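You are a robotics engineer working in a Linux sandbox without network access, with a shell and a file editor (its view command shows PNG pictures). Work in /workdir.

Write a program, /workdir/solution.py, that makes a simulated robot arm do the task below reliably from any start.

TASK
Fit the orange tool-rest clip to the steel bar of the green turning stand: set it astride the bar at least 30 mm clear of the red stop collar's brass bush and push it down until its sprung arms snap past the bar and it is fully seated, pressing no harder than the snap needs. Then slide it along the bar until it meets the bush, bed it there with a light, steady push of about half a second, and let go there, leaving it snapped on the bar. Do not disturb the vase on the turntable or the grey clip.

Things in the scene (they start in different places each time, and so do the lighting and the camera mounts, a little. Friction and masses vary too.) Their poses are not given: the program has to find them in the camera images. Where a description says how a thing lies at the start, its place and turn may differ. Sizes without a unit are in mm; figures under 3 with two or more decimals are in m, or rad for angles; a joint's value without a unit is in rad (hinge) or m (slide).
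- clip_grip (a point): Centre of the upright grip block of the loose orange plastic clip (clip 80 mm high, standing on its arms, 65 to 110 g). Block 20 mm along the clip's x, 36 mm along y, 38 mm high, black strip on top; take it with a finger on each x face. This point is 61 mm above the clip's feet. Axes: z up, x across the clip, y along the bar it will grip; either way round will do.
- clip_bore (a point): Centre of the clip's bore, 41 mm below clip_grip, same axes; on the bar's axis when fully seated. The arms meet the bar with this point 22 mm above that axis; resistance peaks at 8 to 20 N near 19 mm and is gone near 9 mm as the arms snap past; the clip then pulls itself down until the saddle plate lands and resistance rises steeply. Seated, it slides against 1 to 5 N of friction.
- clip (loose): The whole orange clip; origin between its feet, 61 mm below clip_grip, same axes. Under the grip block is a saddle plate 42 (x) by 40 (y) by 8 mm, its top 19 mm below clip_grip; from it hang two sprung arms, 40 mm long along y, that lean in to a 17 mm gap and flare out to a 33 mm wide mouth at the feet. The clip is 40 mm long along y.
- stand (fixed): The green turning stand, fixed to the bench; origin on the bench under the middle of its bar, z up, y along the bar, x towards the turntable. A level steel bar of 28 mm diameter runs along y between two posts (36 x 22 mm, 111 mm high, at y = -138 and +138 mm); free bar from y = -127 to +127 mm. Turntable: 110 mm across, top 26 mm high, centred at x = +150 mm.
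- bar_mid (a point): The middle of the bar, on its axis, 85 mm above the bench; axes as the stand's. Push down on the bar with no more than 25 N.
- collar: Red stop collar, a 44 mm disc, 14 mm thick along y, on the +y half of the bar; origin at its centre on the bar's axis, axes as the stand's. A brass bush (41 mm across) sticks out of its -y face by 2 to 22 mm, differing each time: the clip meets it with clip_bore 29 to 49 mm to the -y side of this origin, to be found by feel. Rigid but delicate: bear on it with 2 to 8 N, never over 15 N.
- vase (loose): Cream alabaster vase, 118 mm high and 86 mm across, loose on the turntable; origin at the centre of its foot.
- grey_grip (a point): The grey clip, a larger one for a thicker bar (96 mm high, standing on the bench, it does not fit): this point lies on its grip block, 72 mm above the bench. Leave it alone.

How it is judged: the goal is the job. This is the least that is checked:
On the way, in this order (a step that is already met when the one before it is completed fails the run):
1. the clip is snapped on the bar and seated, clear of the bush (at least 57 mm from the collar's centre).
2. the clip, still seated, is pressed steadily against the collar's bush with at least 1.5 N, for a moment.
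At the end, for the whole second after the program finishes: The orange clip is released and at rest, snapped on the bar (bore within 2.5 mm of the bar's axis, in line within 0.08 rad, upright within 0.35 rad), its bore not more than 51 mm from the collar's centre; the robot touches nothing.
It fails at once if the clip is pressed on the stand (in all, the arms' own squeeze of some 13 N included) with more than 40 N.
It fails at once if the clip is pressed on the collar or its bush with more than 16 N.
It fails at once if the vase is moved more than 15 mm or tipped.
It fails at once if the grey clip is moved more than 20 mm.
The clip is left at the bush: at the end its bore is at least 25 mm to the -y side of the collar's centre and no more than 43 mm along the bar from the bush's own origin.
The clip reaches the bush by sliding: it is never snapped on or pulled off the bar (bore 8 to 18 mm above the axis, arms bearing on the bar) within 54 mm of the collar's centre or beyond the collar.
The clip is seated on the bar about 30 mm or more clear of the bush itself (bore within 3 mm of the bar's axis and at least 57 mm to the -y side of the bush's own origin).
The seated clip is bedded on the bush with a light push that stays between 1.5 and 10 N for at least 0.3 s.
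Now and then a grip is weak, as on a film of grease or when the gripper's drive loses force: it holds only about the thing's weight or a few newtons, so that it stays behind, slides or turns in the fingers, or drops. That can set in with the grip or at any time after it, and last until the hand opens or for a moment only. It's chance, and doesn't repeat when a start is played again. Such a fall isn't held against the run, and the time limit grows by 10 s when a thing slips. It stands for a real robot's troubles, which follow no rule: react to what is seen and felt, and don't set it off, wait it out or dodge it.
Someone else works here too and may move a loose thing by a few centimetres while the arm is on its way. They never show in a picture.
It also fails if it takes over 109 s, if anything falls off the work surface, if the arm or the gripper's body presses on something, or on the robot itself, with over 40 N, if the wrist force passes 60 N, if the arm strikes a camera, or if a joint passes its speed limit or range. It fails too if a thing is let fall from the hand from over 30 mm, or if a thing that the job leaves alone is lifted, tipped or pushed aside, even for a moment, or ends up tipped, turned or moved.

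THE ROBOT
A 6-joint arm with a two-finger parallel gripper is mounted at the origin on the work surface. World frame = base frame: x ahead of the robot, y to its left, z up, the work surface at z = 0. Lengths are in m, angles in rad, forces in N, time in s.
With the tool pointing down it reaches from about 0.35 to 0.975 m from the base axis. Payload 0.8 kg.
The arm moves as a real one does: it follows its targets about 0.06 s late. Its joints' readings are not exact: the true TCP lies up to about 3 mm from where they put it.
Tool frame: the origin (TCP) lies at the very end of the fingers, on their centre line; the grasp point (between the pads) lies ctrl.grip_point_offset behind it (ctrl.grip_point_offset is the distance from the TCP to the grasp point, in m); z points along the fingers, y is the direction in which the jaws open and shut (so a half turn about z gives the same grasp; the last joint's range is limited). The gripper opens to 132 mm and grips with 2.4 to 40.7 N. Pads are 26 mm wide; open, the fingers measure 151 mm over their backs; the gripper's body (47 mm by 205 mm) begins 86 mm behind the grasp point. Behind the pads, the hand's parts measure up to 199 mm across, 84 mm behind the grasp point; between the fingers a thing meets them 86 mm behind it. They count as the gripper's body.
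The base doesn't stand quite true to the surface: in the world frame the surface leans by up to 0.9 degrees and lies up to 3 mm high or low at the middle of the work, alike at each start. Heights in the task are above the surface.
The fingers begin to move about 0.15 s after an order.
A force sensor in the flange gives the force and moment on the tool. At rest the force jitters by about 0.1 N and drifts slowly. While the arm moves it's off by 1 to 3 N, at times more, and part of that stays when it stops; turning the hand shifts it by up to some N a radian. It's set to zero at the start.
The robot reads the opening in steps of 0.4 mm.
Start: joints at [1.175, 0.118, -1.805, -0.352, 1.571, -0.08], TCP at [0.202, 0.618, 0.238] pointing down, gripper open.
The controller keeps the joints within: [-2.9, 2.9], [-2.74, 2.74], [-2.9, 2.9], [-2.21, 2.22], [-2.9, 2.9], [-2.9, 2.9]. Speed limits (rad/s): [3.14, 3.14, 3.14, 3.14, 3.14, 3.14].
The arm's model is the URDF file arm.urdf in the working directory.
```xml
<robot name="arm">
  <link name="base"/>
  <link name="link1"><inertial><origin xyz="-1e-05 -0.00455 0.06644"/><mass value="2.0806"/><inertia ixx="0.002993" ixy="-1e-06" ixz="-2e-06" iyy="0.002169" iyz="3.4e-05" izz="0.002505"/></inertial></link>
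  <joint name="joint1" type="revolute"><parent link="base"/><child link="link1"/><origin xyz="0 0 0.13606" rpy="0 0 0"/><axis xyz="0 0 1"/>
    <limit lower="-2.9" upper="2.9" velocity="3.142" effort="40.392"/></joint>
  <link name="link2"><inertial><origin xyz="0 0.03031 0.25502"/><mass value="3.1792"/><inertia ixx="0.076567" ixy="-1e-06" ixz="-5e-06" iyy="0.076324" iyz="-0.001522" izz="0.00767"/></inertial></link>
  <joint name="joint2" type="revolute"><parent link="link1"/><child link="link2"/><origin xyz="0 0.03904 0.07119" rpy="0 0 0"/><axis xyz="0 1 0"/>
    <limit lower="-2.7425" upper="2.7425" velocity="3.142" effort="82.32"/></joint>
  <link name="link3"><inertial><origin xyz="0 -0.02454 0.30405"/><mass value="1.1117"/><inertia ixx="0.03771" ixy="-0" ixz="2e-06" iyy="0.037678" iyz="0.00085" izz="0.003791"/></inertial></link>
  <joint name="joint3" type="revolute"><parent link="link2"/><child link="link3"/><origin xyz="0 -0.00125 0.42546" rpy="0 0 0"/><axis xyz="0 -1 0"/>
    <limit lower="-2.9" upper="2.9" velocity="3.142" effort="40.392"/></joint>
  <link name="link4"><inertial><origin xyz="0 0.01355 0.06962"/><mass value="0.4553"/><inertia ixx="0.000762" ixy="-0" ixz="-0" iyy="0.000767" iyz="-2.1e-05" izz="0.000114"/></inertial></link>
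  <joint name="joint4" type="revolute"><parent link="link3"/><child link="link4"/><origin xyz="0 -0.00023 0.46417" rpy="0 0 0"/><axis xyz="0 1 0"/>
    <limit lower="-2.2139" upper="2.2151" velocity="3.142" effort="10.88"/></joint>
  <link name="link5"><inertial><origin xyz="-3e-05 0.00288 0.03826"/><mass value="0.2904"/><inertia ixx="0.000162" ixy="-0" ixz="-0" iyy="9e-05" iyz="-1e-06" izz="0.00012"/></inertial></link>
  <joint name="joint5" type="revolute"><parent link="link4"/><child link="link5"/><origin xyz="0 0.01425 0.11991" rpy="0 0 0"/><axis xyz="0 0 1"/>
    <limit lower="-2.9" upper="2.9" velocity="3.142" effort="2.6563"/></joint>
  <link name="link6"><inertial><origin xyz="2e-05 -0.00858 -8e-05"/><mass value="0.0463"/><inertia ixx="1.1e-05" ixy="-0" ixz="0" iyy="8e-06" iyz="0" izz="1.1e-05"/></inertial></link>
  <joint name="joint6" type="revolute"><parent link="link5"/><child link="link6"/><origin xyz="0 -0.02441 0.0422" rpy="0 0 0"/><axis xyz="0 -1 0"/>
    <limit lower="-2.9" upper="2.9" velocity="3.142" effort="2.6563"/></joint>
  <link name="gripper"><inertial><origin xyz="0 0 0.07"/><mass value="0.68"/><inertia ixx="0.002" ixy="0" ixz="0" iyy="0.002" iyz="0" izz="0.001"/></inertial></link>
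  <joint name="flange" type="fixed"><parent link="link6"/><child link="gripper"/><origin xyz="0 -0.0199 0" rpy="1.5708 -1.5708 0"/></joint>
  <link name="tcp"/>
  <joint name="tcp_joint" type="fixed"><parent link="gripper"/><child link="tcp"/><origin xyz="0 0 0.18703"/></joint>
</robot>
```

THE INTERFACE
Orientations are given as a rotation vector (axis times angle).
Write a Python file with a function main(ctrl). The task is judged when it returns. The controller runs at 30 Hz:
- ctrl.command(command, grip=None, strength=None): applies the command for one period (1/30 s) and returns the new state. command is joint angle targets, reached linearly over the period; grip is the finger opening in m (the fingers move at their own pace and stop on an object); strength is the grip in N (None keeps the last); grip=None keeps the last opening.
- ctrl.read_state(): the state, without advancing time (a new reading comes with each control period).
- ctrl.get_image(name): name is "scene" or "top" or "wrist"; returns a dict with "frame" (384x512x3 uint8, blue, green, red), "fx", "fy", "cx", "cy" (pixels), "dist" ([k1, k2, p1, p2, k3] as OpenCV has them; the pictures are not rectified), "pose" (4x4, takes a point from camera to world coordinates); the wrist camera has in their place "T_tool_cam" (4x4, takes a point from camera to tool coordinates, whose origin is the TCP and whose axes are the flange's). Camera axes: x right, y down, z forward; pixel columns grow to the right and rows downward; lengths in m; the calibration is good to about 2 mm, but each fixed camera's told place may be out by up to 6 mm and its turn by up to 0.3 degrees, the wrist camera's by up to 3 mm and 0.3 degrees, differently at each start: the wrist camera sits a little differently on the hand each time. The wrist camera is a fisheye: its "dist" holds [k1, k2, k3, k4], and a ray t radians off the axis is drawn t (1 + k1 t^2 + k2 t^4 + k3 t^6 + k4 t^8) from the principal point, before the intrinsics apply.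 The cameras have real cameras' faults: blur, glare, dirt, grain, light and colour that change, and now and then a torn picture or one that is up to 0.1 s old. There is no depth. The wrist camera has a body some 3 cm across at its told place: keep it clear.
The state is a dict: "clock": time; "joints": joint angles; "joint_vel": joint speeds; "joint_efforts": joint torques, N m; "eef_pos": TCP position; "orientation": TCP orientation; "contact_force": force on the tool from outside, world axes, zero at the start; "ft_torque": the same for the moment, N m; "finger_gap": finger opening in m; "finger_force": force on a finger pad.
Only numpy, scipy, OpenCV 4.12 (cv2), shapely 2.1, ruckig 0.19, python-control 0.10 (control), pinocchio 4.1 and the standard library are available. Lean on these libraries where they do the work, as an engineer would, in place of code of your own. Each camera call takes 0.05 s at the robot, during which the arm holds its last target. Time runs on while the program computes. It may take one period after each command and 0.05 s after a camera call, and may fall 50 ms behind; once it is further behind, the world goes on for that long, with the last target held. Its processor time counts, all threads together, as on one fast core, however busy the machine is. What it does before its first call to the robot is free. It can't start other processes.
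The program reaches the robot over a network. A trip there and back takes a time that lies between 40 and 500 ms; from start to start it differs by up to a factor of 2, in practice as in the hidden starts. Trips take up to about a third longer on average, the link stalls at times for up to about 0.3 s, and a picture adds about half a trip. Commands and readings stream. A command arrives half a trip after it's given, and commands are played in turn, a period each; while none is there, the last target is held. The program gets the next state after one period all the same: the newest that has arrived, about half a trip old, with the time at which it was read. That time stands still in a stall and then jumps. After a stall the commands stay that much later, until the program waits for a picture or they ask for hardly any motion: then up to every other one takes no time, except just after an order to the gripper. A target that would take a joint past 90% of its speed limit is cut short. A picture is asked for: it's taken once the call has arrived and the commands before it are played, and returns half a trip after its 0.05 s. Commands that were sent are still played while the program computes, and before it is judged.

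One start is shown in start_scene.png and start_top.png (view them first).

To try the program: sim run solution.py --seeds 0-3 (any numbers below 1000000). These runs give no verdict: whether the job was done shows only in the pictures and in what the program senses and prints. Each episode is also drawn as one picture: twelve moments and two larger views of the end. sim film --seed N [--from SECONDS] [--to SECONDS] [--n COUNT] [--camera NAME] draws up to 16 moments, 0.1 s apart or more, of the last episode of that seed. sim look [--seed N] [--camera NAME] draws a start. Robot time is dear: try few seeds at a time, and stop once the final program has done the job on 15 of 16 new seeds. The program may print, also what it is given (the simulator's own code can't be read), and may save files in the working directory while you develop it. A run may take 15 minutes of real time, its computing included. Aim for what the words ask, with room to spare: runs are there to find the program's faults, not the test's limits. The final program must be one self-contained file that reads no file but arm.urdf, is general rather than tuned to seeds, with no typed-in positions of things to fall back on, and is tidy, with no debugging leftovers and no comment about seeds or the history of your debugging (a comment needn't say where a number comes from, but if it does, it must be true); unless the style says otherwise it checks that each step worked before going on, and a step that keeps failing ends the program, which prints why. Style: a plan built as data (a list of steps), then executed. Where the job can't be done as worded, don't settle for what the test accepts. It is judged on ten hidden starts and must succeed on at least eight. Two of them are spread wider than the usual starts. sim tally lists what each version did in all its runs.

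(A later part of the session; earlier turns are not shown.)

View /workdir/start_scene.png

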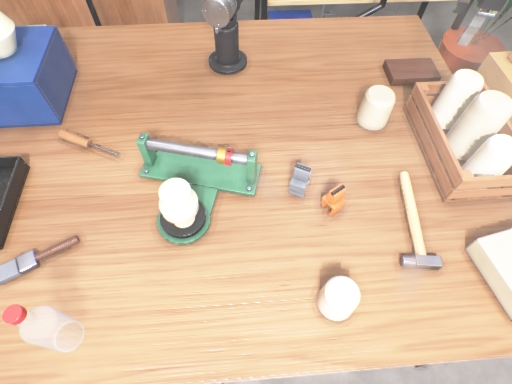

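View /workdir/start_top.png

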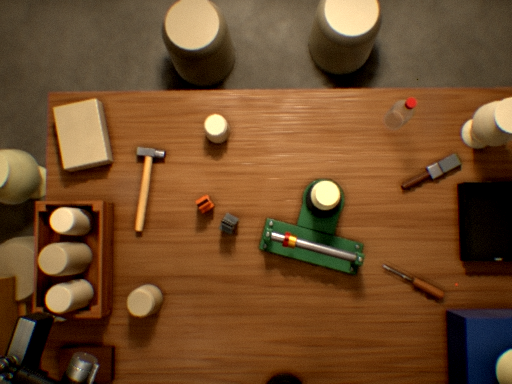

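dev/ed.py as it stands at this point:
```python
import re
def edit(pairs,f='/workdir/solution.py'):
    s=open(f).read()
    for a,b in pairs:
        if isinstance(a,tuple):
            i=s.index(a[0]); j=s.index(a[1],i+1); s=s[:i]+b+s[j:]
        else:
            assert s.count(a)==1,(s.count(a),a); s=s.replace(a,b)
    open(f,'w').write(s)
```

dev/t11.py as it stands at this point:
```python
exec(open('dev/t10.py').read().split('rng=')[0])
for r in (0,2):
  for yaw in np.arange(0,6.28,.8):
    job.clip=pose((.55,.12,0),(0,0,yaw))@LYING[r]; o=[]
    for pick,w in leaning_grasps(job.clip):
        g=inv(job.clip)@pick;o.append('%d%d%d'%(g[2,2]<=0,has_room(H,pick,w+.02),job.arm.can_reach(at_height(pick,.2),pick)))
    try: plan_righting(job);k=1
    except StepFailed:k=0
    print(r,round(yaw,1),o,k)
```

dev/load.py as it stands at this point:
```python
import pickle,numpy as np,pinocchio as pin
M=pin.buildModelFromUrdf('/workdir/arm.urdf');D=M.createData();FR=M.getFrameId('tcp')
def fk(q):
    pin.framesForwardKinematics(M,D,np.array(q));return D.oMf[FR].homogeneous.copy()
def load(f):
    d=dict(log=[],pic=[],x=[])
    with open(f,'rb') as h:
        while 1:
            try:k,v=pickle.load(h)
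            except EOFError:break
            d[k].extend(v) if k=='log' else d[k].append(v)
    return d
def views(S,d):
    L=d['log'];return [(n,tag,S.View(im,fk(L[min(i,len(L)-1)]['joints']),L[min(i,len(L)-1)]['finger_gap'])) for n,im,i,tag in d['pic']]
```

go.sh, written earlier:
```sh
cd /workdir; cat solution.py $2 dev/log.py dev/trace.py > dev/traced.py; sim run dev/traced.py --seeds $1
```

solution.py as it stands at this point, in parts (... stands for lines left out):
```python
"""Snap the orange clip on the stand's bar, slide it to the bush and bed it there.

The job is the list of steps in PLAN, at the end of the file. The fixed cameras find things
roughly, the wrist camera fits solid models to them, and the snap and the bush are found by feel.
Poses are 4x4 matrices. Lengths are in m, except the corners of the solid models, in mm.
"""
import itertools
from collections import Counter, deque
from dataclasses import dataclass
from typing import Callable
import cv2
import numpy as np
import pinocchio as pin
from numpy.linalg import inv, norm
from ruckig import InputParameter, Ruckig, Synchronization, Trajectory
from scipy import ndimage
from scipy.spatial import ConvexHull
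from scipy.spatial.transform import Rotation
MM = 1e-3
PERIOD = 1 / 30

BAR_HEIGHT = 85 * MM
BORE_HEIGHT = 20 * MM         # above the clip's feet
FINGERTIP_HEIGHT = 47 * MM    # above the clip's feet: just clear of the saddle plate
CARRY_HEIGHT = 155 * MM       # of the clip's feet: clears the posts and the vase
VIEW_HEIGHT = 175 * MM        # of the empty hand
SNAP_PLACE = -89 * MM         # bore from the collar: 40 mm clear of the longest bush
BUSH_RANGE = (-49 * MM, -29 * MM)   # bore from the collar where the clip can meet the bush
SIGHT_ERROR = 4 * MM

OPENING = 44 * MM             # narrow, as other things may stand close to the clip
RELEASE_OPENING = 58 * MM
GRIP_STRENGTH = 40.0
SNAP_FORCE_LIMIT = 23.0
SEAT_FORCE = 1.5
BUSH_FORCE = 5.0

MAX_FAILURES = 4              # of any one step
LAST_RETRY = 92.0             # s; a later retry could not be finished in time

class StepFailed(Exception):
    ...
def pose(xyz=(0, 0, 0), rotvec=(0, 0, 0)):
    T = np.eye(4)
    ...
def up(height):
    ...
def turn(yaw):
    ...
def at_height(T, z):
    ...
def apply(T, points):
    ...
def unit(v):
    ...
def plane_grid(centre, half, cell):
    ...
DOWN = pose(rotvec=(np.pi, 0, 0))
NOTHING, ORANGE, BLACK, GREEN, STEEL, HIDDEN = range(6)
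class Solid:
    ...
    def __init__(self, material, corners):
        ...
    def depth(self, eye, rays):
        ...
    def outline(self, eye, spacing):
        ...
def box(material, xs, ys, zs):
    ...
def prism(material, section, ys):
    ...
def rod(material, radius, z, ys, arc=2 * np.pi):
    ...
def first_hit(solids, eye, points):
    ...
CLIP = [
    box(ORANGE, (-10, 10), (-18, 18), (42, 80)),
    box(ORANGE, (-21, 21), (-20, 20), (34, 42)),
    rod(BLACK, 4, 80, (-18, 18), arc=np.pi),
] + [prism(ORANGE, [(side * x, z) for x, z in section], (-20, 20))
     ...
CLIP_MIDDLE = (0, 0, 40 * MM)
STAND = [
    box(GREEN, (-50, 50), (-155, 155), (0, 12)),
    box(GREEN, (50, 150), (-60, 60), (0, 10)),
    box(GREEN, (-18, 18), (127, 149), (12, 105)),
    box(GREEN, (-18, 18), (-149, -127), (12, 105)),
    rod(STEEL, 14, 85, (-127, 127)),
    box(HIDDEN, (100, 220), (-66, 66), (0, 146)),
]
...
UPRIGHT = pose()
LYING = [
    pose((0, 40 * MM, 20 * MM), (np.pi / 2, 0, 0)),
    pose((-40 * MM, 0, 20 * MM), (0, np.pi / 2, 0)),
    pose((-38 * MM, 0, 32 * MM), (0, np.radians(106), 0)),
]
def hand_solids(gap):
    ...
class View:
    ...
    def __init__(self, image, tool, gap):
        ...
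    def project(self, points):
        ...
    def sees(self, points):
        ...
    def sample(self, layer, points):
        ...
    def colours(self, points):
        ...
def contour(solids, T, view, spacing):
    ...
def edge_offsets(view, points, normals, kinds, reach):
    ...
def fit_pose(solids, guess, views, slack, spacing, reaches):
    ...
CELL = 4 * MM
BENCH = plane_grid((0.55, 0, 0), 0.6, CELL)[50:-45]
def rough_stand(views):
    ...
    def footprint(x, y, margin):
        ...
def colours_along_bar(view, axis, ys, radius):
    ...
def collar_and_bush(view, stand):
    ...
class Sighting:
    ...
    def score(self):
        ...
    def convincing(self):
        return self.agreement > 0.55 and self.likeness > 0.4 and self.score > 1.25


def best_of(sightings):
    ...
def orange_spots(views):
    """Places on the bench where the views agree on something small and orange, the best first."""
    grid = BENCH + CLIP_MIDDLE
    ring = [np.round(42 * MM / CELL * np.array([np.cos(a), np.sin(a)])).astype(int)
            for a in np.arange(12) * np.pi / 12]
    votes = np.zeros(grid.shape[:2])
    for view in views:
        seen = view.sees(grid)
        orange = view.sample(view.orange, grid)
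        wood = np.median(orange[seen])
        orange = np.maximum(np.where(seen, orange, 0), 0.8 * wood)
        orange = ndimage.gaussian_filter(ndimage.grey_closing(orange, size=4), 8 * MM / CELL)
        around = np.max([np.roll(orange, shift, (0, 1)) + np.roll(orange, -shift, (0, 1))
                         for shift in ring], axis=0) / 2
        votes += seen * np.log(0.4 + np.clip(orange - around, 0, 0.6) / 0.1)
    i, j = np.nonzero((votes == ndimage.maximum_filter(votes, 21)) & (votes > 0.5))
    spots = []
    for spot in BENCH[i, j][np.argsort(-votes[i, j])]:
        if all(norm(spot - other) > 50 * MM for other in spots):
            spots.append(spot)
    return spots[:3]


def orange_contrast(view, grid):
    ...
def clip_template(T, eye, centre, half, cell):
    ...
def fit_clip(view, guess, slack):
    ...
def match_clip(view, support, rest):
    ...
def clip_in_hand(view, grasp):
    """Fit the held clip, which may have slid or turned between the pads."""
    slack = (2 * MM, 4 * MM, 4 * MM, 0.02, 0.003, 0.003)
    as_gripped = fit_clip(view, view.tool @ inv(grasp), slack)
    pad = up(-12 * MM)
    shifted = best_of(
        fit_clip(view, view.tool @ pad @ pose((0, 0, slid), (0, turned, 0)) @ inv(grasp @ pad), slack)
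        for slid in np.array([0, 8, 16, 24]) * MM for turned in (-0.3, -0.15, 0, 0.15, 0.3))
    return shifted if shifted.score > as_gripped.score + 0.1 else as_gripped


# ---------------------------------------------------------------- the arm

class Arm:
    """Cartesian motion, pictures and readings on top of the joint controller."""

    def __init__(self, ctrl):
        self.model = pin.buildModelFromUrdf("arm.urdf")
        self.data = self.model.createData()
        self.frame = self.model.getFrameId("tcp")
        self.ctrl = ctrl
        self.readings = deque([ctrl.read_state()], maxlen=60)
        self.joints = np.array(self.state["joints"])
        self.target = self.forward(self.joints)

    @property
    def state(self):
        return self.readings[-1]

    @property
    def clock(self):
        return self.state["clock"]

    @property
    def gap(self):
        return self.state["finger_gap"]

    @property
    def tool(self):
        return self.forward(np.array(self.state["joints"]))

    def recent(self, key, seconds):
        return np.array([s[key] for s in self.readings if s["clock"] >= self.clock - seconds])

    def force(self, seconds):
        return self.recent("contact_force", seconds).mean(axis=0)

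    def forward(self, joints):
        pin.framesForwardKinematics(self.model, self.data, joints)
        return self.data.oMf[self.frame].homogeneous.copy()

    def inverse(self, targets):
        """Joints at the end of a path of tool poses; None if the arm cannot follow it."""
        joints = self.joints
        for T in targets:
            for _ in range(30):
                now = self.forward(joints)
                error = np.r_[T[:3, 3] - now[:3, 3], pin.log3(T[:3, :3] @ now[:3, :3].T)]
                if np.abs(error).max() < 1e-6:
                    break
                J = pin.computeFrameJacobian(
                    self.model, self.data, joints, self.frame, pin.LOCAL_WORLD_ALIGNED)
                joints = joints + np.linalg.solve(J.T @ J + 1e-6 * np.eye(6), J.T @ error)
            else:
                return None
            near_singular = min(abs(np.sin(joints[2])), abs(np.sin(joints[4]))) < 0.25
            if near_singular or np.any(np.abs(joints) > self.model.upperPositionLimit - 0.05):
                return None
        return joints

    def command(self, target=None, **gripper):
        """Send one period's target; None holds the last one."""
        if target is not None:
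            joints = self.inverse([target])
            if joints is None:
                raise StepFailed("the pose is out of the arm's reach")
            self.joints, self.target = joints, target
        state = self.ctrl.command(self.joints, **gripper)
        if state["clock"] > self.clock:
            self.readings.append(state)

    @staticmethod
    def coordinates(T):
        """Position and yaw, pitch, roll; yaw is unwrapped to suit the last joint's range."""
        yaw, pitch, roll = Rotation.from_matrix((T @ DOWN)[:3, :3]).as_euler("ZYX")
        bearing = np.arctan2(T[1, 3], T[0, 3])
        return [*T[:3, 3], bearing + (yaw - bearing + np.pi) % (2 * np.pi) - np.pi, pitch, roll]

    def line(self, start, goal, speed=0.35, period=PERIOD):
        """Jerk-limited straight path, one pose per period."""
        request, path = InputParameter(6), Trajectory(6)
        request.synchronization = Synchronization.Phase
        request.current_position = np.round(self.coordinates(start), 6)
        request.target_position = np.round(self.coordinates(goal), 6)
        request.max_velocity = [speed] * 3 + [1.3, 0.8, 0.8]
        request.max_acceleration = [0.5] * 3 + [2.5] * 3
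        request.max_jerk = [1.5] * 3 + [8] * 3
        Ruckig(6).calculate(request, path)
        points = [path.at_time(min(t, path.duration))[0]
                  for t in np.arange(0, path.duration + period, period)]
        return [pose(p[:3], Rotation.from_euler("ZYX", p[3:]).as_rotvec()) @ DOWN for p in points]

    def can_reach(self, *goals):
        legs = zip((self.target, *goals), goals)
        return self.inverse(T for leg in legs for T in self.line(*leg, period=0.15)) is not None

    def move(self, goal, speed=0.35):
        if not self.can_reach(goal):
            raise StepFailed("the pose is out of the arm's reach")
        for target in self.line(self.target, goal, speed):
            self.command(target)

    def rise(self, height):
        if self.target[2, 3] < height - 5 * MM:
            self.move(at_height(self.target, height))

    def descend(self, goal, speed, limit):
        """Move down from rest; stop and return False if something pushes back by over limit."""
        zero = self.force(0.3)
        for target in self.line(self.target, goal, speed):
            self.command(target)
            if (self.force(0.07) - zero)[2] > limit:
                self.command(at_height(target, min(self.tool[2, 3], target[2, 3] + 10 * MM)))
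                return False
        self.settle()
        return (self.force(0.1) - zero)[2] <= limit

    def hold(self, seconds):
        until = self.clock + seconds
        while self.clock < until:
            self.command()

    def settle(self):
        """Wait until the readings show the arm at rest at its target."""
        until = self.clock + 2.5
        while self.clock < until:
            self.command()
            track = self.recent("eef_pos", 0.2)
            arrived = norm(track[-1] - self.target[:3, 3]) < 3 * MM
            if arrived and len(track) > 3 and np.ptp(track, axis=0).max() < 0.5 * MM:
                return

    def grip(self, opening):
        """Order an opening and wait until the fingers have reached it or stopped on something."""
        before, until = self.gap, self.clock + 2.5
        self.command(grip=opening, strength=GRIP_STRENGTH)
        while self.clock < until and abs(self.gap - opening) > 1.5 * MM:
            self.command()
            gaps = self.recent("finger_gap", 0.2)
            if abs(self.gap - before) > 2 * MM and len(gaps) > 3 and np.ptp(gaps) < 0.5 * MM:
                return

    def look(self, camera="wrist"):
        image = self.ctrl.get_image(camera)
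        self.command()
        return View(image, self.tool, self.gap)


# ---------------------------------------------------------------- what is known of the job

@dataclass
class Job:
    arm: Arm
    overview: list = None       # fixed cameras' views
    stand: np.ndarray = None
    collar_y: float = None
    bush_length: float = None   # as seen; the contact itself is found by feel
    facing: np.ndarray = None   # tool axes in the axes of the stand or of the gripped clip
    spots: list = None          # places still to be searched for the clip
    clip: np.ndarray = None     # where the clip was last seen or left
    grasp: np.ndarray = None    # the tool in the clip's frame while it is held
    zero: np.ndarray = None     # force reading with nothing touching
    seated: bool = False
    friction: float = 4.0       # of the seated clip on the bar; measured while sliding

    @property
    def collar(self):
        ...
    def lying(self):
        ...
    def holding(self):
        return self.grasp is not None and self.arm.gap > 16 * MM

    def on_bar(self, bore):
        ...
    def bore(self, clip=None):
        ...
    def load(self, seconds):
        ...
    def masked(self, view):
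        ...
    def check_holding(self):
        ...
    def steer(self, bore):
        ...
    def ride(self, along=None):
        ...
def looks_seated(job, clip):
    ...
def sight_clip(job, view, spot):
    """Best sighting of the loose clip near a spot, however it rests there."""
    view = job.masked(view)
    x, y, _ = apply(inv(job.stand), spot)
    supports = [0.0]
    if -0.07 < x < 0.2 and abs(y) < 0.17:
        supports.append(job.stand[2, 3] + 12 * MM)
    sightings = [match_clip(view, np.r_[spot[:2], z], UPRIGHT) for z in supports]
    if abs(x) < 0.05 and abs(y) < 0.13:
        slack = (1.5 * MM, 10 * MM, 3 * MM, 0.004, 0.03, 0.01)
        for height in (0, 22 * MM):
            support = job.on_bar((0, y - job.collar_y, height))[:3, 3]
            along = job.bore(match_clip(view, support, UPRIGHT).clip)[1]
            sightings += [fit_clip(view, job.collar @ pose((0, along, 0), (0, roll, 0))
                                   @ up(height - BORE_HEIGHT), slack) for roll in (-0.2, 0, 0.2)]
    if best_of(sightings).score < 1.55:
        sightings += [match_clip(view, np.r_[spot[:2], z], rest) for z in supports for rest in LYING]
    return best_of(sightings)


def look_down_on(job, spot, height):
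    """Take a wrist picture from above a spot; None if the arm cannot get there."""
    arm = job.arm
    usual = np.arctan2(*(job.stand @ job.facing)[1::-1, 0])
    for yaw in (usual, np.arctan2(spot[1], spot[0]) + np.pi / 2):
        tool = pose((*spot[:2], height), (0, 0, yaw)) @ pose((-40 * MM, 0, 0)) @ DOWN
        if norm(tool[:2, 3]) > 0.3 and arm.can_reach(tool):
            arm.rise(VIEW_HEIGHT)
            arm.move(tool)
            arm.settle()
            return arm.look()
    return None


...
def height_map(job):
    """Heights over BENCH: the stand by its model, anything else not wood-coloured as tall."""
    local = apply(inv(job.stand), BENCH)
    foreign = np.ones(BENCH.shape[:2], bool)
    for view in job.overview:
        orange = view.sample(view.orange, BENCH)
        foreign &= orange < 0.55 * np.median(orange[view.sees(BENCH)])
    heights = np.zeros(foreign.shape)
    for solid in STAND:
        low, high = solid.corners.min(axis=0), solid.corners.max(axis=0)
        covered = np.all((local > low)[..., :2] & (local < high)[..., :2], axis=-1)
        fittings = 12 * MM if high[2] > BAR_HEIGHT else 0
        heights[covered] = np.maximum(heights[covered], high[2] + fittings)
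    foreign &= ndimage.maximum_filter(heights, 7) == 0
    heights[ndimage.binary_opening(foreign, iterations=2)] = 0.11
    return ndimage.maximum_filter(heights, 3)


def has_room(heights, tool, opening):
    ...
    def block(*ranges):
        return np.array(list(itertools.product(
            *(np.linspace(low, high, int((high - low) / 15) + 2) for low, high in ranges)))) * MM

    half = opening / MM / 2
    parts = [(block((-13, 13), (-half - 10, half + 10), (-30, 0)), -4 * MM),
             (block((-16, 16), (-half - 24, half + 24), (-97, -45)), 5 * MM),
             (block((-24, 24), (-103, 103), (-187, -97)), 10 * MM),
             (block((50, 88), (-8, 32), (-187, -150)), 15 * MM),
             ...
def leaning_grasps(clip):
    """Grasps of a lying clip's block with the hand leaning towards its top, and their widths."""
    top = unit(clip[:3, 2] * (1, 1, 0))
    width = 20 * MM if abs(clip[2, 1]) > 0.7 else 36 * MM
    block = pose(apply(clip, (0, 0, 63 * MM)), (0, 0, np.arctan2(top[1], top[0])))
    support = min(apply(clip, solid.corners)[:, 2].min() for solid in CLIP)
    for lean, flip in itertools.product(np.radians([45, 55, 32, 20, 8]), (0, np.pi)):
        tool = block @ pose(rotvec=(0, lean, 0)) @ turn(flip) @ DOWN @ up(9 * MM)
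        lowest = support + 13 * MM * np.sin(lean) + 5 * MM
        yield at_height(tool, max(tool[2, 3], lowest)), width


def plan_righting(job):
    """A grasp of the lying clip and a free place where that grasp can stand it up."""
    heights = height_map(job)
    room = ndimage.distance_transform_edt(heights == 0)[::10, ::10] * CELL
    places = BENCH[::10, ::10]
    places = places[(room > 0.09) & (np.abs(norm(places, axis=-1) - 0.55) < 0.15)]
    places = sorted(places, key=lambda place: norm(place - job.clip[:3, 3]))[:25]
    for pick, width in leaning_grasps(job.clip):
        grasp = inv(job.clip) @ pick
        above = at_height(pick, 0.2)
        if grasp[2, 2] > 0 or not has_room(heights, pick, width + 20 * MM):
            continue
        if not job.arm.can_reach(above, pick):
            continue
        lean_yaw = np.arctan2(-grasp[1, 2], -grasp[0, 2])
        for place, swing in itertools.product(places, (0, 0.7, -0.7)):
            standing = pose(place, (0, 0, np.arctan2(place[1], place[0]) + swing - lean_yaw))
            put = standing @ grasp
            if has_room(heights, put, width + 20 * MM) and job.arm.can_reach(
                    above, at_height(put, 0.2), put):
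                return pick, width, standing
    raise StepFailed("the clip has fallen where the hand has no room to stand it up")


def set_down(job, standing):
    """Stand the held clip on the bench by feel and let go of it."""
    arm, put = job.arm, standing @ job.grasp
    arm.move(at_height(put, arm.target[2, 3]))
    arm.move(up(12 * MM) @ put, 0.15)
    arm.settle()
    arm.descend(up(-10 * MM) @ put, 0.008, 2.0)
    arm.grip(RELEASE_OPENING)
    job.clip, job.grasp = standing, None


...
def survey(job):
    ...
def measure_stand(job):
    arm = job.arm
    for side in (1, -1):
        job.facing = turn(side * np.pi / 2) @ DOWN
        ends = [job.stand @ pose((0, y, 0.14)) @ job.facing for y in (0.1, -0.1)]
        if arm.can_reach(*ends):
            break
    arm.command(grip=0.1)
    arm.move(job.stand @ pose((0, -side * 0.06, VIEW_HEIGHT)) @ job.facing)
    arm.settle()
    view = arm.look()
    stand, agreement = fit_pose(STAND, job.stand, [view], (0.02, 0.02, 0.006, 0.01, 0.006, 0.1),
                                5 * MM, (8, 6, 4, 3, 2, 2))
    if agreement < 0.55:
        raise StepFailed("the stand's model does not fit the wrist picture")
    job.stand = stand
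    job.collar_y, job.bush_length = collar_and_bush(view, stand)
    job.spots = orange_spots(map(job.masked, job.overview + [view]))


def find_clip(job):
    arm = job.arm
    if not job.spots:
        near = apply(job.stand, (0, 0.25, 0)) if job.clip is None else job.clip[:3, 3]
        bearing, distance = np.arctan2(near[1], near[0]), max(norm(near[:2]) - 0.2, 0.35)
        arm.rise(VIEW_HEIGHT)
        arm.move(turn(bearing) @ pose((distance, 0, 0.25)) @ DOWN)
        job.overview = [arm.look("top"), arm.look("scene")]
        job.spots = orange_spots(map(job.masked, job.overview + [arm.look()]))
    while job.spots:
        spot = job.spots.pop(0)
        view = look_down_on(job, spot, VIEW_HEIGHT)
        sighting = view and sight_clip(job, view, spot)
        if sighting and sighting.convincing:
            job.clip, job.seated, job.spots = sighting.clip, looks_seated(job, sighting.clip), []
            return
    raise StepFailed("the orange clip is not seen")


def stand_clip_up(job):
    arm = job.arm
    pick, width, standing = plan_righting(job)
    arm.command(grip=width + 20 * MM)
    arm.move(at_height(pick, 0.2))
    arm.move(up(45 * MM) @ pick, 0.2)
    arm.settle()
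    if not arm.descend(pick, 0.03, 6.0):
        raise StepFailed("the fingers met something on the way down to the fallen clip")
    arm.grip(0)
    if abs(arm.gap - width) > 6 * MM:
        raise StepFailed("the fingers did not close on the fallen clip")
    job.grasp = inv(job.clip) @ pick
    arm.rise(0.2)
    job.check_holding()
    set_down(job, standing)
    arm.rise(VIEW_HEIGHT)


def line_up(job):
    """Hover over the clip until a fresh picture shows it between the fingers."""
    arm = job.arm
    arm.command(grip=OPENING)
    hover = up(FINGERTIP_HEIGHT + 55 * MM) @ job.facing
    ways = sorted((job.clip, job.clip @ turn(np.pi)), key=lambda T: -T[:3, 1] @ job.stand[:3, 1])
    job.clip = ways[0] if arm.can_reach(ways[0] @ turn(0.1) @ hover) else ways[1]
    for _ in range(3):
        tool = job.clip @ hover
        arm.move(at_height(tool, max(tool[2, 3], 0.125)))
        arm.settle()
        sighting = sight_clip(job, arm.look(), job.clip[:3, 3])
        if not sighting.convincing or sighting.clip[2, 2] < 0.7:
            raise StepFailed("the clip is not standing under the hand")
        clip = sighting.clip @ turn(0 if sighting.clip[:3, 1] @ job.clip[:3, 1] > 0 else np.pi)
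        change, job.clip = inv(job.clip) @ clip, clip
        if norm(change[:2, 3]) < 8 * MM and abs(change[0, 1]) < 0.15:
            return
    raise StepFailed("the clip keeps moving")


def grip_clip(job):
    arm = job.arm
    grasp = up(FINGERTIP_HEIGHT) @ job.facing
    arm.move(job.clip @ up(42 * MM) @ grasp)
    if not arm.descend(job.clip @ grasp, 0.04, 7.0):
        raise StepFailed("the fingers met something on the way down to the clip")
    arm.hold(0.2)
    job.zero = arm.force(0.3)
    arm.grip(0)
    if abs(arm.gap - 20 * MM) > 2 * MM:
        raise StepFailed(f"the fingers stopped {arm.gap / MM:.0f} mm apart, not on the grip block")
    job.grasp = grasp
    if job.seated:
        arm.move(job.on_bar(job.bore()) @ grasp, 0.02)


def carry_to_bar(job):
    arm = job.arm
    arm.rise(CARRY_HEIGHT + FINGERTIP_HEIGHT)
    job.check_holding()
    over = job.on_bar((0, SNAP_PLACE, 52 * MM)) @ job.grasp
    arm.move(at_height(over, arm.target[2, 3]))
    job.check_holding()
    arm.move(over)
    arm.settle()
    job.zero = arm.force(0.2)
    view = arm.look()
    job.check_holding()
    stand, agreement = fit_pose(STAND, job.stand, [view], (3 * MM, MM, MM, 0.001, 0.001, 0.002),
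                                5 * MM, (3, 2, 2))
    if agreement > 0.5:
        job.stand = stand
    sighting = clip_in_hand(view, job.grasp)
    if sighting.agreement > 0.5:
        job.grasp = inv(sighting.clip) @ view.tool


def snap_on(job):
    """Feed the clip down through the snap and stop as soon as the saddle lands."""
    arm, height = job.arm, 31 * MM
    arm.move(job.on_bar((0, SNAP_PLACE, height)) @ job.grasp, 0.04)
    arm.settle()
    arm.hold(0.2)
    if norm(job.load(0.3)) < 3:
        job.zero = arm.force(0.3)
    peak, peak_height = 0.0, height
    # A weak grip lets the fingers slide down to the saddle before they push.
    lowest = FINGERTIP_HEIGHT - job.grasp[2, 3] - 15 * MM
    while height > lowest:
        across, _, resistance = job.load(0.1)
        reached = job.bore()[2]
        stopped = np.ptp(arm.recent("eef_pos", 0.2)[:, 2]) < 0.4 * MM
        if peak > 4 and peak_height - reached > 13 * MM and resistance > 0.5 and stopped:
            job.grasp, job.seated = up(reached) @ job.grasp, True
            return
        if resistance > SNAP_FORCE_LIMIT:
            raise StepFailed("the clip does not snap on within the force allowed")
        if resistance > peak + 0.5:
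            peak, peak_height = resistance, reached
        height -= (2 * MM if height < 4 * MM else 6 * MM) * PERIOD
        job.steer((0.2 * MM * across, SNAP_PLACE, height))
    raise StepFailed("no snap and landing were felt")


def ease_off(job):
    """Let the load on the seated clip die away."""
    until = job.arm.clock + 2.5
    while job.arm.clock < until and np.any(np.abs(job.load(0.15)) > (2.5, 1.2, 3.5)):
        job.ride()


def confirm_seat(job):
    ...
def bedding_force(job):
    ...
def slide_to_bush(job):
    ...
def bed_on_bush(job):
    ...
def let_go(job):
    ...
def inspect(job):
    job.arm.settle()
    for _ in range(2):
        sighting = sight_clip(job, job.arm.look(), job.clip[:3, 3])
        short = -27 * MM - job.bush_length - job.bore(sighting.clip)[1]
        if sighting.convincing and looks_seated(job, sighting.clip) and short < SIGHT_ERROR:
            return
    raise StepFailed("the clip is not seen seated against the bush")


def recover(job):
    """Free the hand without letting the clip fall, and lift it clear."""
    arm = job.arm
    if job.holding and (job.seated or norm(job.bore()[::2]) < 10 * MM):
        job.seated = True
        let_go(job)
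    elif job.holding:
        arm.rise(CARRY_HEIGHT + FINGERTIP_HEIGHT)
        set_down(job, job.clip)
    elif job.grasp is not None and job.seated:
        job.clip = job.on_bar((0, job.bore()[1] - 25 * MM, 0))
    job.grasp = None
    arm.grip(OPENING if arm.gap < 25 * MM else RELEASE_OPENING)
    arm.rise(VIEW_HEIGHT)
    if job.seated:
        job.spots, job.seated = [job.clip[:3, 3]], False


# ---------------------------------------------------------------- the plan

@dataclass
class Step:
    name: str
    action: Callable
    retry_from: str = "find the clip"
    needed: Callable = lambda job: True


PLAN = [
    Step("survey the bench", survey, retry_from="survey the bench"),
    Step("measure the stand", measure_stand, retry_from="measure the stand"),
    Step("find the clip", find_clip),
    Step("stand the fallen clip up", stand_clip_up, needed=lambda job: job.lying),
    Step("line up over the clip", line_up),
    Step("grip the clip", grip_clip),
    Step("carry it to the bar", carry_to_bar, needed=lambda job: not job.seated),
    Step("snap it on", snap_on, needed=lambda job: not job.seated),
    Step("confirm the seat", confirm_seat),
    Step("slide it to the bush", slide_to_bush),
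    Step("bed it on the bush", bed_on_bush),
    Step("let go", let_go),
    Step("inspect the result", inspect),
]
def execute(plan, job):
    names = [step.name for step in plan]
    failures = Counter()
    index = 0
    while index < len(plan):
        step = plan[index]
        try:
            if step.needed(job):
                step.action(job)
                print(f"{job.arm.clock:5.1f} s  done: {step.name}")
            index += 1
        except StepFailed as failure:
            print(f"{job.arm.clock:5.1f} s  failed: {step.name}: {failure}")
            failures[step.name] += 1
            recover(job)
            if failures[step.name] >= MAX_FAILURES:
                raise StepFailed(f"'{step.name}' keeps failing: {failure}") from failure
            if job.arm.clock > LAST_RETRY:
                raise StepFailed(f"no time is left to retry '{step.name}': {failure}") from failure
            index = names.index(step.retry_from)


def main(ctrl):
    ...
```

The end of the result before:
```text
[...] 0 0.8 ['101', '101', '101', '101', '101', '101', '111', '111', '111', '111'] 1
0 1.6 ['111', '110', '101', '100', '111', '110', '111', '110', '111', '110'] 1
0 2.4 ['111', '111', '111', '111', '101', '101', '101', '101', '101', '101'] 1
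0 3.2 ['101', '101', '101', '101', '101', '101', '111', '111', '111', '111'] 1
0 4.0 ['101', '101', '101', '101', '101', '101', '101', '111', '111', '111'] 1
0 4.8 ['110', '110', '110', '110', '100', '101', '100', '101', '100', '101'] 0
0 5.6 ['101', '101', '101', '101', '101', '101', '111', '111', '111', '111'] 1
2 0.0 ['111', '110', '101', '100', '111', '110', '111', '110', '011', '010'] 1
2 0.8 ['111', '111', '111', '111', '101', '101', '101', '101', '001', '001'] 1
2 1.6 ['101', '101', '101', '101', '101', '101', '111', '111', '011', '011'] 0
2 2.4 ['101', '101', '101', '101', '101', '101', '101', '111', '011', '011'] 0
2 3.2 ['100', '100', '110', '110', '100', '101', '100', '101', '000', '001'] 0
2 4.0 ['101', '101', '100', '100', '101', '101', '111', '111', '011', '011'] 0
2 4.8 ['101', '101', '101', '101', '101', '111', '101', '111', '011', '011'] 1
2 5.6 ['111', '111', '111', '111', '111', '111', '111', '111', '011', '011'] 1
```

```bash
cd /workdir; cat > dev/e5.py <<'E'
from ed import edit
edit([
("VIEW_HEIGHT = 175 * MM        # of the empty hand\n","VIEW_HEIGHT = 175 * MM        # of the empty hand\nSWING_HEIGHT = 250 * MM       # of the hand while it turns and leans\n"),
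(('    for solid in STAND:\n        low, high','    foreign &= ndimage'),'''    fittings = [box(HIDDEN, (-22, 22), (y - 14, y + 14), (0, 113))
                for y in (-138, 138, job.collar_y / MM - 7)]
    for solid in STAND + fittings:
        low, high = solid.corners.min(axis=0), solid.corners.max(axis=0)
        covered = np.all((local > low)[..., :2] & (local < high)[..., :2], axis=-1)
        heights[covered] = np.maximum(heights[covered], high[2] + job.stand[2, 3])
'''),
("(-187, -97)), 10 * MM)","(-187, -97)), 6 * MM)"),
("(-187, -150)), 15 * MM)","(-187, -150)), 10 * MM)"),
("above = at_height(pick, 0.2)","above = at_height(pick, SWING_HEIGHT)"),
("at_height(put, 0.2), put","at_height(put, SWING_HEIGHT), put"),
("(0, 0.7, -0.7)","(0, 0.5, -0.5, 0.9, -0.9, 1.2, -1.2)"),
("np.radians([45, 55, 32, 20, 8])","np.radians([45, 55, 35, 27, 18, 9, 1])"),
('''    arm.move(at_height(pick, 0.2))
    arm.move(up(45 * MM) @ pick, 0.2)
''','''    arm.move(at_height(pick, SWING_HEIGHT))
    arm.move(up(40 * MM) @ pick)
'''),
("    arm.rise(0.2)\n","    arm.rise(SWING_HEIGHT)\n"),
('''    set_down(job, standing)
    arm.rise(VIEW_HEIGHT)
''','''    set_down(job, standing)
    arm.rise(SWING_HEIGHT)
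'''),
("arm.move(up(12 * MM) @ put, 0.15)","arm.move(up(12 * MM) @ put, 0.25)"),
('''    i, j = np.nonzero((votes == ndimage.maximum_filter(votes, 21)) & (votes > 0.5))
''','''    in_reach = (np.abs(norm(BENCH, axis=-1) - 0.6) < 0.3) & (np.abs(BENCH[..., 1]) < 0.48)
    i, j = np.nonzero((votes == ndimage.maximum_filter(votes, 21)) & (votes > 0.3) & in_reach)
'''),
])
E
python3 dev/e5.py; OMP_NUM_THREADS=1 python3 dev/t11.py 2>/dev/null | awk '{print $1,$2,$NF}' | tr '\n' ';'; OMP_NUM_THREADS=1 python3 dev/t10.py 2>/dev/null
```

View /workdir/pics/a.png

```text
blank1 [0.271 0.007051341288138748;blank2 [0.826 0.6764788830443792;0 0.0 1;0 0.8 1;0 1.6 1;0 2.4 1;0 3.2 1;0 4.0 1;0 4.8 1;0 5.6 1;2 0.0 1;2 0.8 1;2 1.6 0;2 2.4 0;2 3.2 0;2 4.0 0;2 4.8 1;2 5.6 1;blank1 [0.271 0.359 0.114] 0.007051341288138748
blank2 [0.826 0.165 0.066] 0.6764788830443792
0.3 [0.009 0.116 0.783]
```

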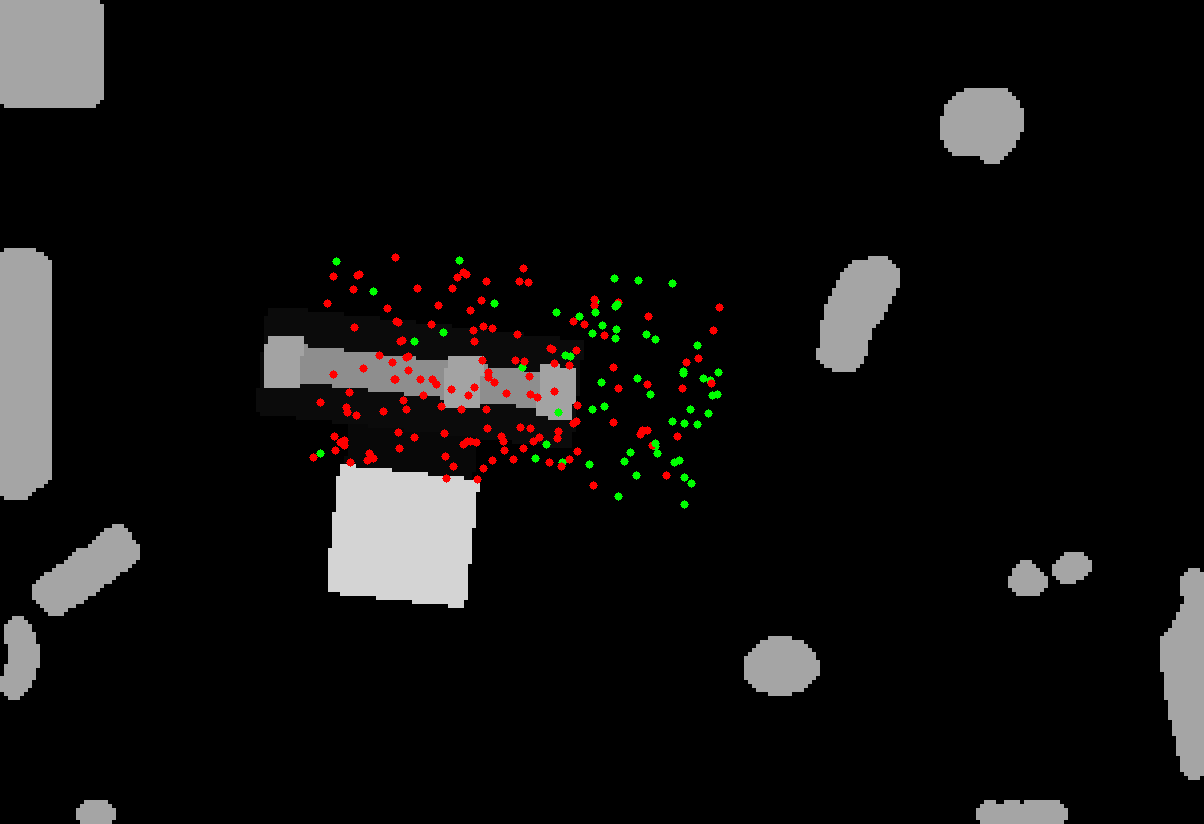

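```bash
cd /workdir; cat > dev/e6.py <<'E'
from ed import edit
edit([
("measured while sliding\n","measured while sliding\n    retries: int = 0\n"),
('''    """Take a wrist picture from above a spot; None if the arm cannot get there."""
    arm = job.arm
''','''    """Take a wrist picture from above a spot; None if the arm cannot get there.

    The viewpoint changes from try to try, in case dirt on the lens hides the spot.
    """
    arm, back = job.arm, (40 * MM, 75 * MM, 5 * MM)[job.retries % 3]
'''),
("pose((-40 * MM, 0, 0)) @ DOWN","pose((-back, 0, 0)) @ DOWN"),
('''    for _ in range(3):
        tool = job.clip @ hover
''','''    for aside in (0, -20 * MM, 20 * MM):
        tool = job.clip @ hover @ pose((aside, 0, 0))
'''),
('''            raise StepFailed("the clip is not standing under the hand")
''','''            continue
'''),
('raise StepFailed("the clip keeps moving")','raise StepFailed("the clip is not seen standing still under the hand")'),
('''    grasp = up(FINGERTIP_HEIGHT) @ job.facing
    arm.move(job.clip @ up(42''','''    job.spots = [job.clip[:3, 3]]
    grasp = up(FINGERTIP_HEIGHT) @ job.facing
    arm.move(job.clip @ up(42'''),
('''not on the grip block")
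''','''not on the grip block")
    if arm.state["finger_force"] < GRIP_STRENGTH / 3:
        raise StepFailed("the grip is weak")
'''),
('''    job.check_holding()
    over =''','''    job.check_holding()
    job.spots = []
    over ='''),
('''    arm.move(at_height(over, arm.target[2, 3]))
    job.check_holding()
''','''    arm.move(at_height(over, arm.target[2, 3]))
    job.check_holding()
    job.spots = [over[:3, 3]]
'''),
('''        set_down(job, job.clip)
''','''        set_down(job, job.clip)
        job.spots = [job.clip[:3, 3]]
'''),
("# places still to be searched for the clip","# where to look first when the clip has to be found"),
('''            failures[step.name] += 1
''','''            failures[step.name] += 1
            job.retries += 1
'''),
('''        near = apply(job.stand, (0, 0.25, 0)) if job.clip is None else job.clip[:3, 3]
''','''        last_seen = arm.target if job.clip is None else job.clip
        near = (last_seen[:3, 3] + job.stand[:3, 3]) / 2
'''),
])
E
python3 dev/e6.py
cat > dev/inj_slide.py <<'E'

_m0=main
class _Sl:
    def __init__(s,c): s.c=c; s.n=0; s.m=0
    def __getattr__(s,k): return getattr(s.c,k)
    def command(s,q,**k):
        if TAG[0]=='carry it to the bar':
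            s.m+=1
            if s.m==1: k=dict(grip=.022)
            if s.m==25: k=dict(grip=0)
        if TAG[0]=='slide it to the bush':
            s.n+=1
            if s.n==1: k=dict(grip=.0225)
            if s.n==125: k=dict(grip=0)
        return s.c.command(q,**k)
def main(c): _m0(_Sl(c))
E
cat > dev/inj_drop2.py <<'E'

_m0=main
class _Drop:
    def __init__(s,c): s.c=c; s.n=0
    def __getattr__(s,k): return getattr(s.c,k)
    def command(s,q,**k):
        if TAG[0]=='snap it on':
            s.n+=1
            if s.n==8: k=dict(grip=.023)
            if s.n==20: k=dict(grip=0)
        return s.c.command(q,**k)
def main(c): _m0(_Drop(c))
E
bash dev/go.sh 9 dev/inj_slide.py;  bash dev/go.sh 11 dev/inj_drop2.py
cat solution.py dev/log.py dev/trace.py | sed 's/for side in (1, -1):/for side in (-1, 1):/' > dev/traced.py; sim run dev/traced.py --seeds 21
```

```text
seed 9: ran (88.37 s, 2.62 s of it while the program computed)
  peaks (forces smoothed over 0.04 s; joint_speed as a share of its limit): {'wrist_N': 9.32, 'joint_speed': 0.65}; upsets: ['clip was moved 22 mm at 8.7 s']
  printed:
    LOG /workdir/data/r_668470.pkl
      1.5 s  done: survey the bench
       stand [441.9 -28.5  -3.6] [ 0.3 -0.5 12.3] 0.0825 0.0175 [ 430.  224.  150. -448.  678.  188.]
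      6.5 s  done: measure the stand
       sight [419.1 213.   -0.4] [ -0.   -0.1 136. ] 0.98 0.97 bore [ 29.3 158.4 -63.2]
     10.3 s  done: find the clip
       sight [418.3 211.5  -0.8] [ -0.   -0.  135.4] 0.99 0.97 bore [ 28.2 157.1 -63.6]
     13.8 s  done: line up over the clip
     18.1 s  done: grip the clip
     21.4 s  failed: carry it to the bar: the clip has slipped out of the fingers
       sight [420.  211.6  -0.7] [ -0.   -0.1 134.7] 0.99 0.97 bore [ 29.8 156.9 -63.5]
     31.6 s  done: find the clip
       sight [419.2 210.1  -0.7] [ -0.   -0.1 134.5] 0.99 0.97 bore [ 28.7 155.6 -63.5]
     35.0 s  done: line up over the clip
     39.3 s  done: grip the clip
       inhand [ 1.5 -0.9  1.8] [ 0.6 -0.  -0. ] 0.93 0.84
     45.2 s  done: carry it to the bar
     53.5 s  done: snap it on
       bore [  1.5 -90.8  -0. ] load [-4.9  2.1  6.8] fr 4.0
     54.4 s  done: confirm the seat
     59.5 s  failed: slide it to the bush: the clip has slipped out of the fingers
       sight [442.1 -37.5  60. ] [ 0.3 -0.6 11.9] 0.87 0.88 bore [ -1.  -91.2  -1.1]
     64.0 s  done: find the clip
       sight [442.2 -37.2  60.7] [ 0.3 -0.6 12. ] 0.82 0.88 bore [ -0.8 -90.9  -0.4]
     67.0 s  done: line up over the clip
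     71.8 s  done: grip the clip
       bore [ -1.2 -91.2  -0.5] load [-0.6  0.1  0.7] fr 1.0
     72.7 s  done: confirm the seat
     80.2 s  done: slide it to the bush
       bore [ -2.7 -48.6  -0.3] load [ 2.3 -6.3 -0.8] fr 2.3
     80.6 s  done: bed it on the bush
     84.9 s  done: let go
       sight [432.4   4.9  62.7] [ 0.3  0.1 12.2] 0.95 0.91 bore [ -1.2 -47.7   1.4]
     86.4 s  done: inspect the result
    The clip is snapped on the bar and bedded on the bush.
seed 9 drawn, picture: /workdir/pics/film_14_9.png
1 run
seed 11: ran (45.86 s, 1.46 s of it while the program computed)
  peaks (forces smoothed over 0.04 s; joint_speed as a share of its limit): {'wrist_N': 12.71, 'joint_speed': 0.75}
  printed:
    LOG /workdir/data/r_634200.pkl
      1.3 s  done: survey the bench
       stand [ 443.6 -231.4   -5.9] [  0.2  -0.5 -22.1] 0.057 0.021 [ 478.  180.  150. -460.  534. -176.]
      6.8 s  done: measure the stand
       sight [487.4 171.7   0.4] [ -0.    0.  100.8] 1.00 0.97 bore [-111.2  332.9  -59.1]
     11.1 s  done: find the clip
       sight [483.9 172.5  -1.7] [  0.   -0.  100.6] 1.00 0.98 bore [-114.7  332.4  -61.1]
     14.3 s  done: line up over the clip
     18.5 s  done: grip the clip
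       inhand [ 1.5 -0.8 -0.5] [-0.7 -0.  -0. ] 0.87 0.87
     24.8 s  done: carry it to the bar
     31.4 s  done: snap it on
       bore [  4.  -89.6  -0. ] load [-6.   0.9  9.1] fr 4.0
     32.2 s  done: confirm the seat
     39.1 s  done: slide it to the bush
       bore [  0.4 -50.    0.3] load [ 0.9 -6.  -0.3] fr 2.5
     39.5 s  done: bed it on the bush
     42.7 s  done: let go
       sight [ 447.1 -224.1   60.2] [  0.2  -0.8 -22.2] 0.99 0.90 bore [  1.8 -48.9   1.5]
     44.0 s  done: inspect the result
    The clip is snapped on the bar and bedded on the bush.
seed 11 drawn, picture: /workdir/pics/film_15_11.png
1 run
seed 21: ran (40.46 s, 1.36 s of it while the program computed)
  peaks (forces smoothed over 0.04 s; joint_speed as a share of its limit): {'wrist_N': 2.16, 'joint_speed': 0.52}
  printed:
    LOG /workdir/data/r_883783.pkl
      1.3 s  done: survey the bench
       stand [572.3 -12.1  -3.5] [  0.3   0.1 -14. ] 0.058 0.015 [ 530.  216.  174. -448.  258. -424.]
      6.4 s  done: measure the stand
       sight [526.6 217.4   0.3] [ -0.    0.  121.3] 0.98 0.95 bore [-99.9 153.7 -62.5]
      9.8 s  done: find the clip
      9.8 s  failed: line up over the clip: the pose is out of the arm's reach
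       sight [526.3 218.    2.2] [ -0.  -0. 122.] 0.96 0.85 bore [-100.4  154.2  -60.6]
     20.3 s  done: find the clip
     20.3 s  failed: line up over the clip: the pose is out of the arm's reach
       sight [526.7 217.    1.3] [ -0.   -0.  121.9] 0.94 0.91 bore [-99.7 153.4 -61.4]
     29.4 s  done: find the clip
     29.5 s  failed: line up over the clip: the pose is out of the arm's reach
       sight [526.3 217.4   1.9] [  0.    0.  121.8] 1.00 0.91 bore [-100.2  153.7  -60.9]
     38.7 s  done: find the clip
     38.7 s  failed: line up over the clip: the pose is out of the arm's reach
    Stopped: 'line up over the clip' keeps failing: the pose is out of the arm's reach
seed 21 drawn, picture: /workdir/pics/film_16_21.png
1 run
```

```bash
cd /workdir; cat > dev/e7.py <<'E'
from ed import edit
edit([
('''    job.clip = ways[0] if arm.can_reach(ways[0] @ turn(0.1) @ hover) else ways[1]
''','''    in_range = all(arm.can_reach(ways[0] @ turn(spare) @ hover) for spare in (-0.15, 0, 0.15))
    job.clip = ways[0] if in_range else ways[1]
'''),
('''        height -= (2 * MM if height < 4 * MM else 6 * MM) * PERIOD
''','''        landing = height < 4 * MM or (peak > 4 and peak_height - height > 15 * MM)
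        height -= (2 * MM if landing else 6 * MM) * PERIOD
'''),
("maxlen=60","maxlen=150"),
("RELEASE_OPENING = 58 * MM\n","RELEASE_OPENING = 58 * MM\nEMPTY_GAP = 16 * MM           # fingers closer than this no longer hold the block\n"),
("self.arm.gap > 16 * MM","self.arm.gap >= EMPTY_GAP"),
("    job.spots = []\n    over =","    over ="),
("    job.spots = [over[:3, 3]]\n",""),
(('def recover','# ---------------------------------------------------------------- the plan'),'''def recover(job):
    """Free the hand without letting the clip fall, lift it clear and note where to look."""
    arm = job.arm
    if job.holding:
        if job.seated or norm(job.bore()[::2]) < 10 * MM:
            let_go(job)
        else:
            arm.rise(CARRY_HEIGHT + FINGERTIP_HEIGHT)
            set_down(job, job.clip)
        job.spots = [job.clip[:3, 3]]
    elif job.grasp is not None:
        job.spots = [next(s["eef_pos"] for s in arm.readings if s["finger_gap"] < EMPTY_GAP)]
    job.grasp, job.seated = None, False
    arm.grip(OPENING if arm.gap < OPENING + 2 * MM else RELEASE_OPENING)
    arm.rise(VIEW_HEIGHT)


'''),
('''    job.arm.settle()
    for _ in range(2):''','''    job.spots = [job.clip[:3, 3]]
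    job.arm.settle()
    for _ in range(2):'''),
('''        sighting = view and sight_clip(job, view, spot)
        if sighting and sighting.convincing:
''','''        if view is None:
            continue
        sighting = sight_clip(job, view, spot)
        if not sighting.certain:
            others = [s for s in orange_spots([job.masked(view)]) if norm((s - spot)[:2]) < 0.15]
            sighting = best_of([sighting] + [sight_clip(job, view, other) for other in others])
        if sighting.convincing:
'''),
('''and self.score > 1.25
''','''and self.score > 1.35

    @property
    def certain(self):
        return self.score > 1.65
'''),
("    if best_of(sightings).score < 1.55:","    if not best_of(sightings).certain:"),
('''    while job.arm.clock < until and np.any(np.abs(job.load(0.15)) > (2.5, 1.2, 3.5)):
        job.ride()
''','''    while job.holding and job.arm.clock < until:
        if np.all(np.abs(job.load(0.15)) < (2.5, 1.2, 3.5)):
            return
        job.ride()
'''),
])
E
python3 dev/e7.py; cat > dev/t12.py <<'E'
import sys,glob; sys.path[:0]=['dev','.']
from load import *; import solution as S; from solution import *
cv2.setNumThreads(1); np.set_printoptions(precision=2,suppress=True,linewidth=200)
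rng=np.random.default_rng(0)
for f in sorted(glob.glob('data/r_*')):
    d=load(f);X={x.get('step'):x for x in d['x'][::-1]}
    if 'find the clip' not in X: continue
    job=Job(None,None,**{k:v for k,v in X['find the clip'].items() if k not in('step','t')})
    v=[v for n,t,v in views(S,d) if t=='find the clip'][0];o=[]
    for a in np.arange(10)*.628:
        sp=job.clip[:3,3]+rng.uniform(.07,.16)*np.array([np.cos(a),np.sin(a),0]);s=sight_clip(job,v,sp)
        o.append((s.score,s.agreement,s.likeness,norm(apply(s.clip,CLIP_MIDDLE)[:2]-job.clip[:2,3])))
    o=np.array(o);far=o[o[:,3]>.06];near=o[o[:,3]<=.06]
    print(f,'elsewhere',far[far[:,0].argmax()],'partial',near[near[:,0].argmax()] if len(near) else '')
E
OMP_NUM_THREADS=1 python3 dev/t12.py; sed -i 's/s.n==8/s.n==1/; s/s.n==20/s.n==14/' dev/inj_drop2.py; bash dev/go.sh 16 dev/inj_drop2.py; cat solution.py dev/log.py dev/trace.py | sed 's/for side in (1, -1):/for side in (-1, 1):/' > dev/traced.py; sim run dev/traced.py --seeds 21
```

```text
data/r_547706.pkl elsewhere [1.27 0.84 0.43 0.1 ] partial [1.05 0.47 0.58 0.02]
data/r_581521.pkl elsewhere [1.08 0.57 0.51 0.18] partial [1.96 0.99 0.97 0.  ]
data/r_634200.pkl elsewhere [1.23 0.75 0.49 0.16] partial [1.2  0.61 0.59 0.01]
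data/r_668470.pkl elsewhere [1.54 0.86 0.68 0.16] partial 
data/r_668478.pkl elsewhere [1.15 0.63 0.52 0.09] partial [0.99 0.54 0.45 0.02]
data/r_674174.pkl elsewhere [1.25 0.63 0.61 0.14] partial [1.09 0.62 0.47 0.02]
data/r_809342.pkl elsewhere [1.16 0.65 0.51 0.11] partial [0.97 0.53 0.44 0.02]
data/r_883783.pkl elsewhere [1.16 0.7  0.46 0.12] partial 
data/r_942826.pkl elsewhere [1.18 0.7  0.47 0.1 ] partial [1.15 0.66 0.49 0.04]
seed 16: ran (49.69 s, 1.57 s of it while the program computed)
  peaks (forces smoothed over 0.04 s; joint_speed as a share of its limit): {'wrist_N': 9.89, 'joint_speed': 0.54}; upsets: ['clip was moved 20 mm at 3.6 s']
  printed:
    LOG /workdir/data/r_659886.pkl
      0.8 s  done: survey the bench
       stand [548.3 -85.4  -2.4] [ 0.2 -0.4 -7.5] 0.0785 0.003 [ 614.  140.  630. -412.  334. -476.]
      5.5 s  done: measure the stand
       sight [627.9 145.7   1.9] [-0.  -0.  80.5] 0.99 0.97 bore [ 49.  161.  -61.8]
      8.7 s  done: find the clip
       sight [625.9 148.    1.1] [ 0.  -0.1 80.5] 0.99 0.98 bore [ 46.8 163.1 -62.7]
     12.3 s  done: line up over the clip
     16.0 s  done: grip the clip
       inhand [-0.2 -1.  -0.4] [-0.4 -0.  -0. ] 0.84 0.84
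     21.7 s  done: carry it to the bar
     29.8 s  done: snap it on
       bore [  1.2 -88.6  -0. ] load [-2.9 -0.1  4.3] fr 4.0
     30.6 s  done: confirm the seat
     43.0 s  done: slide it to the bush
       bore [ -1.7 -30.5   0.1] load [ 1.7 -6.2  1.3] fr 2.6
     43.5 s  done: bed it on the bush
     46.9 s  done: let go
       sight [552.9 -38.   62.5] [ 0.2 -0.8 -7.6] 0.98 0.89 bore [ -1.  -30.7  -0. ]
     47.9 s  done: inspect the result
    The clip is snapped on the bar and bedded on the bush.
seed 16 drawn, picture: /workdir/pics/film_17_16.png
1 run
seed 21: ran (52.14 s, 1.5 s of it while the program computed)
  peaks (forces smoothed over 0.04 s; joint_speed as a share of its limit): {'wrist_N': 8.32, 'joint_speed': 0.43}
  printed:
    LOG /workdir/data/r_883783.pkl
      1.3 s  done: survey the bench
       stand [572.3 -12.1  -3.5] [  0.3   0.1 -14. ] 0.058 0.015 [ 530.  216.  174. -448.  258. -424.]
      6.4 s  done: measure the stand
       sight [526.4 217.5   1.7] [ -0.   -0.  121.9] 0.98 0.93 bore [-100.1  153.7  -61.1]
      9.8 s  done: find the clip
       sight [528.8 218.1   1. ] [ -0.    0.  122.4] 0.99 0.91 bore [-98.  154.9 -61.8]
     14.4 s  done: line up over the clip
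     18.5 s  done: grip the clip
       inhand [-0.4  0.9 -2. ] [ 0.  -0.1  0. ] 0.81 0.91
     25.2 s  done: carry it to the bar
     35.0 s  done: snap it on
       bore [  1.6 -88.9  -0.1] load [-3.9 -0.5  5.9] fr 4.0
     35.8 s  done: confirm the seat
     44.9 s  done: slide it to the bush
       bore [ -0.1 -42.7   0.2] load [-2.5 -6.6  3.9] fr 2.2
     45.3 s  done: bed it on the bush
     48.8 s  done: let go
       sight [576.    3.3  62.1] [  0.3  -0.5 -14.1] 0.78 0.92 bore [ -0.9 -42.    0.4]
     50.2 s  done: inspect the result
    The clip is snapped on the bar and bedded on the bush.
seed 21 drawn, picture: /workdir/pics/film_18_21.png
1 run
```

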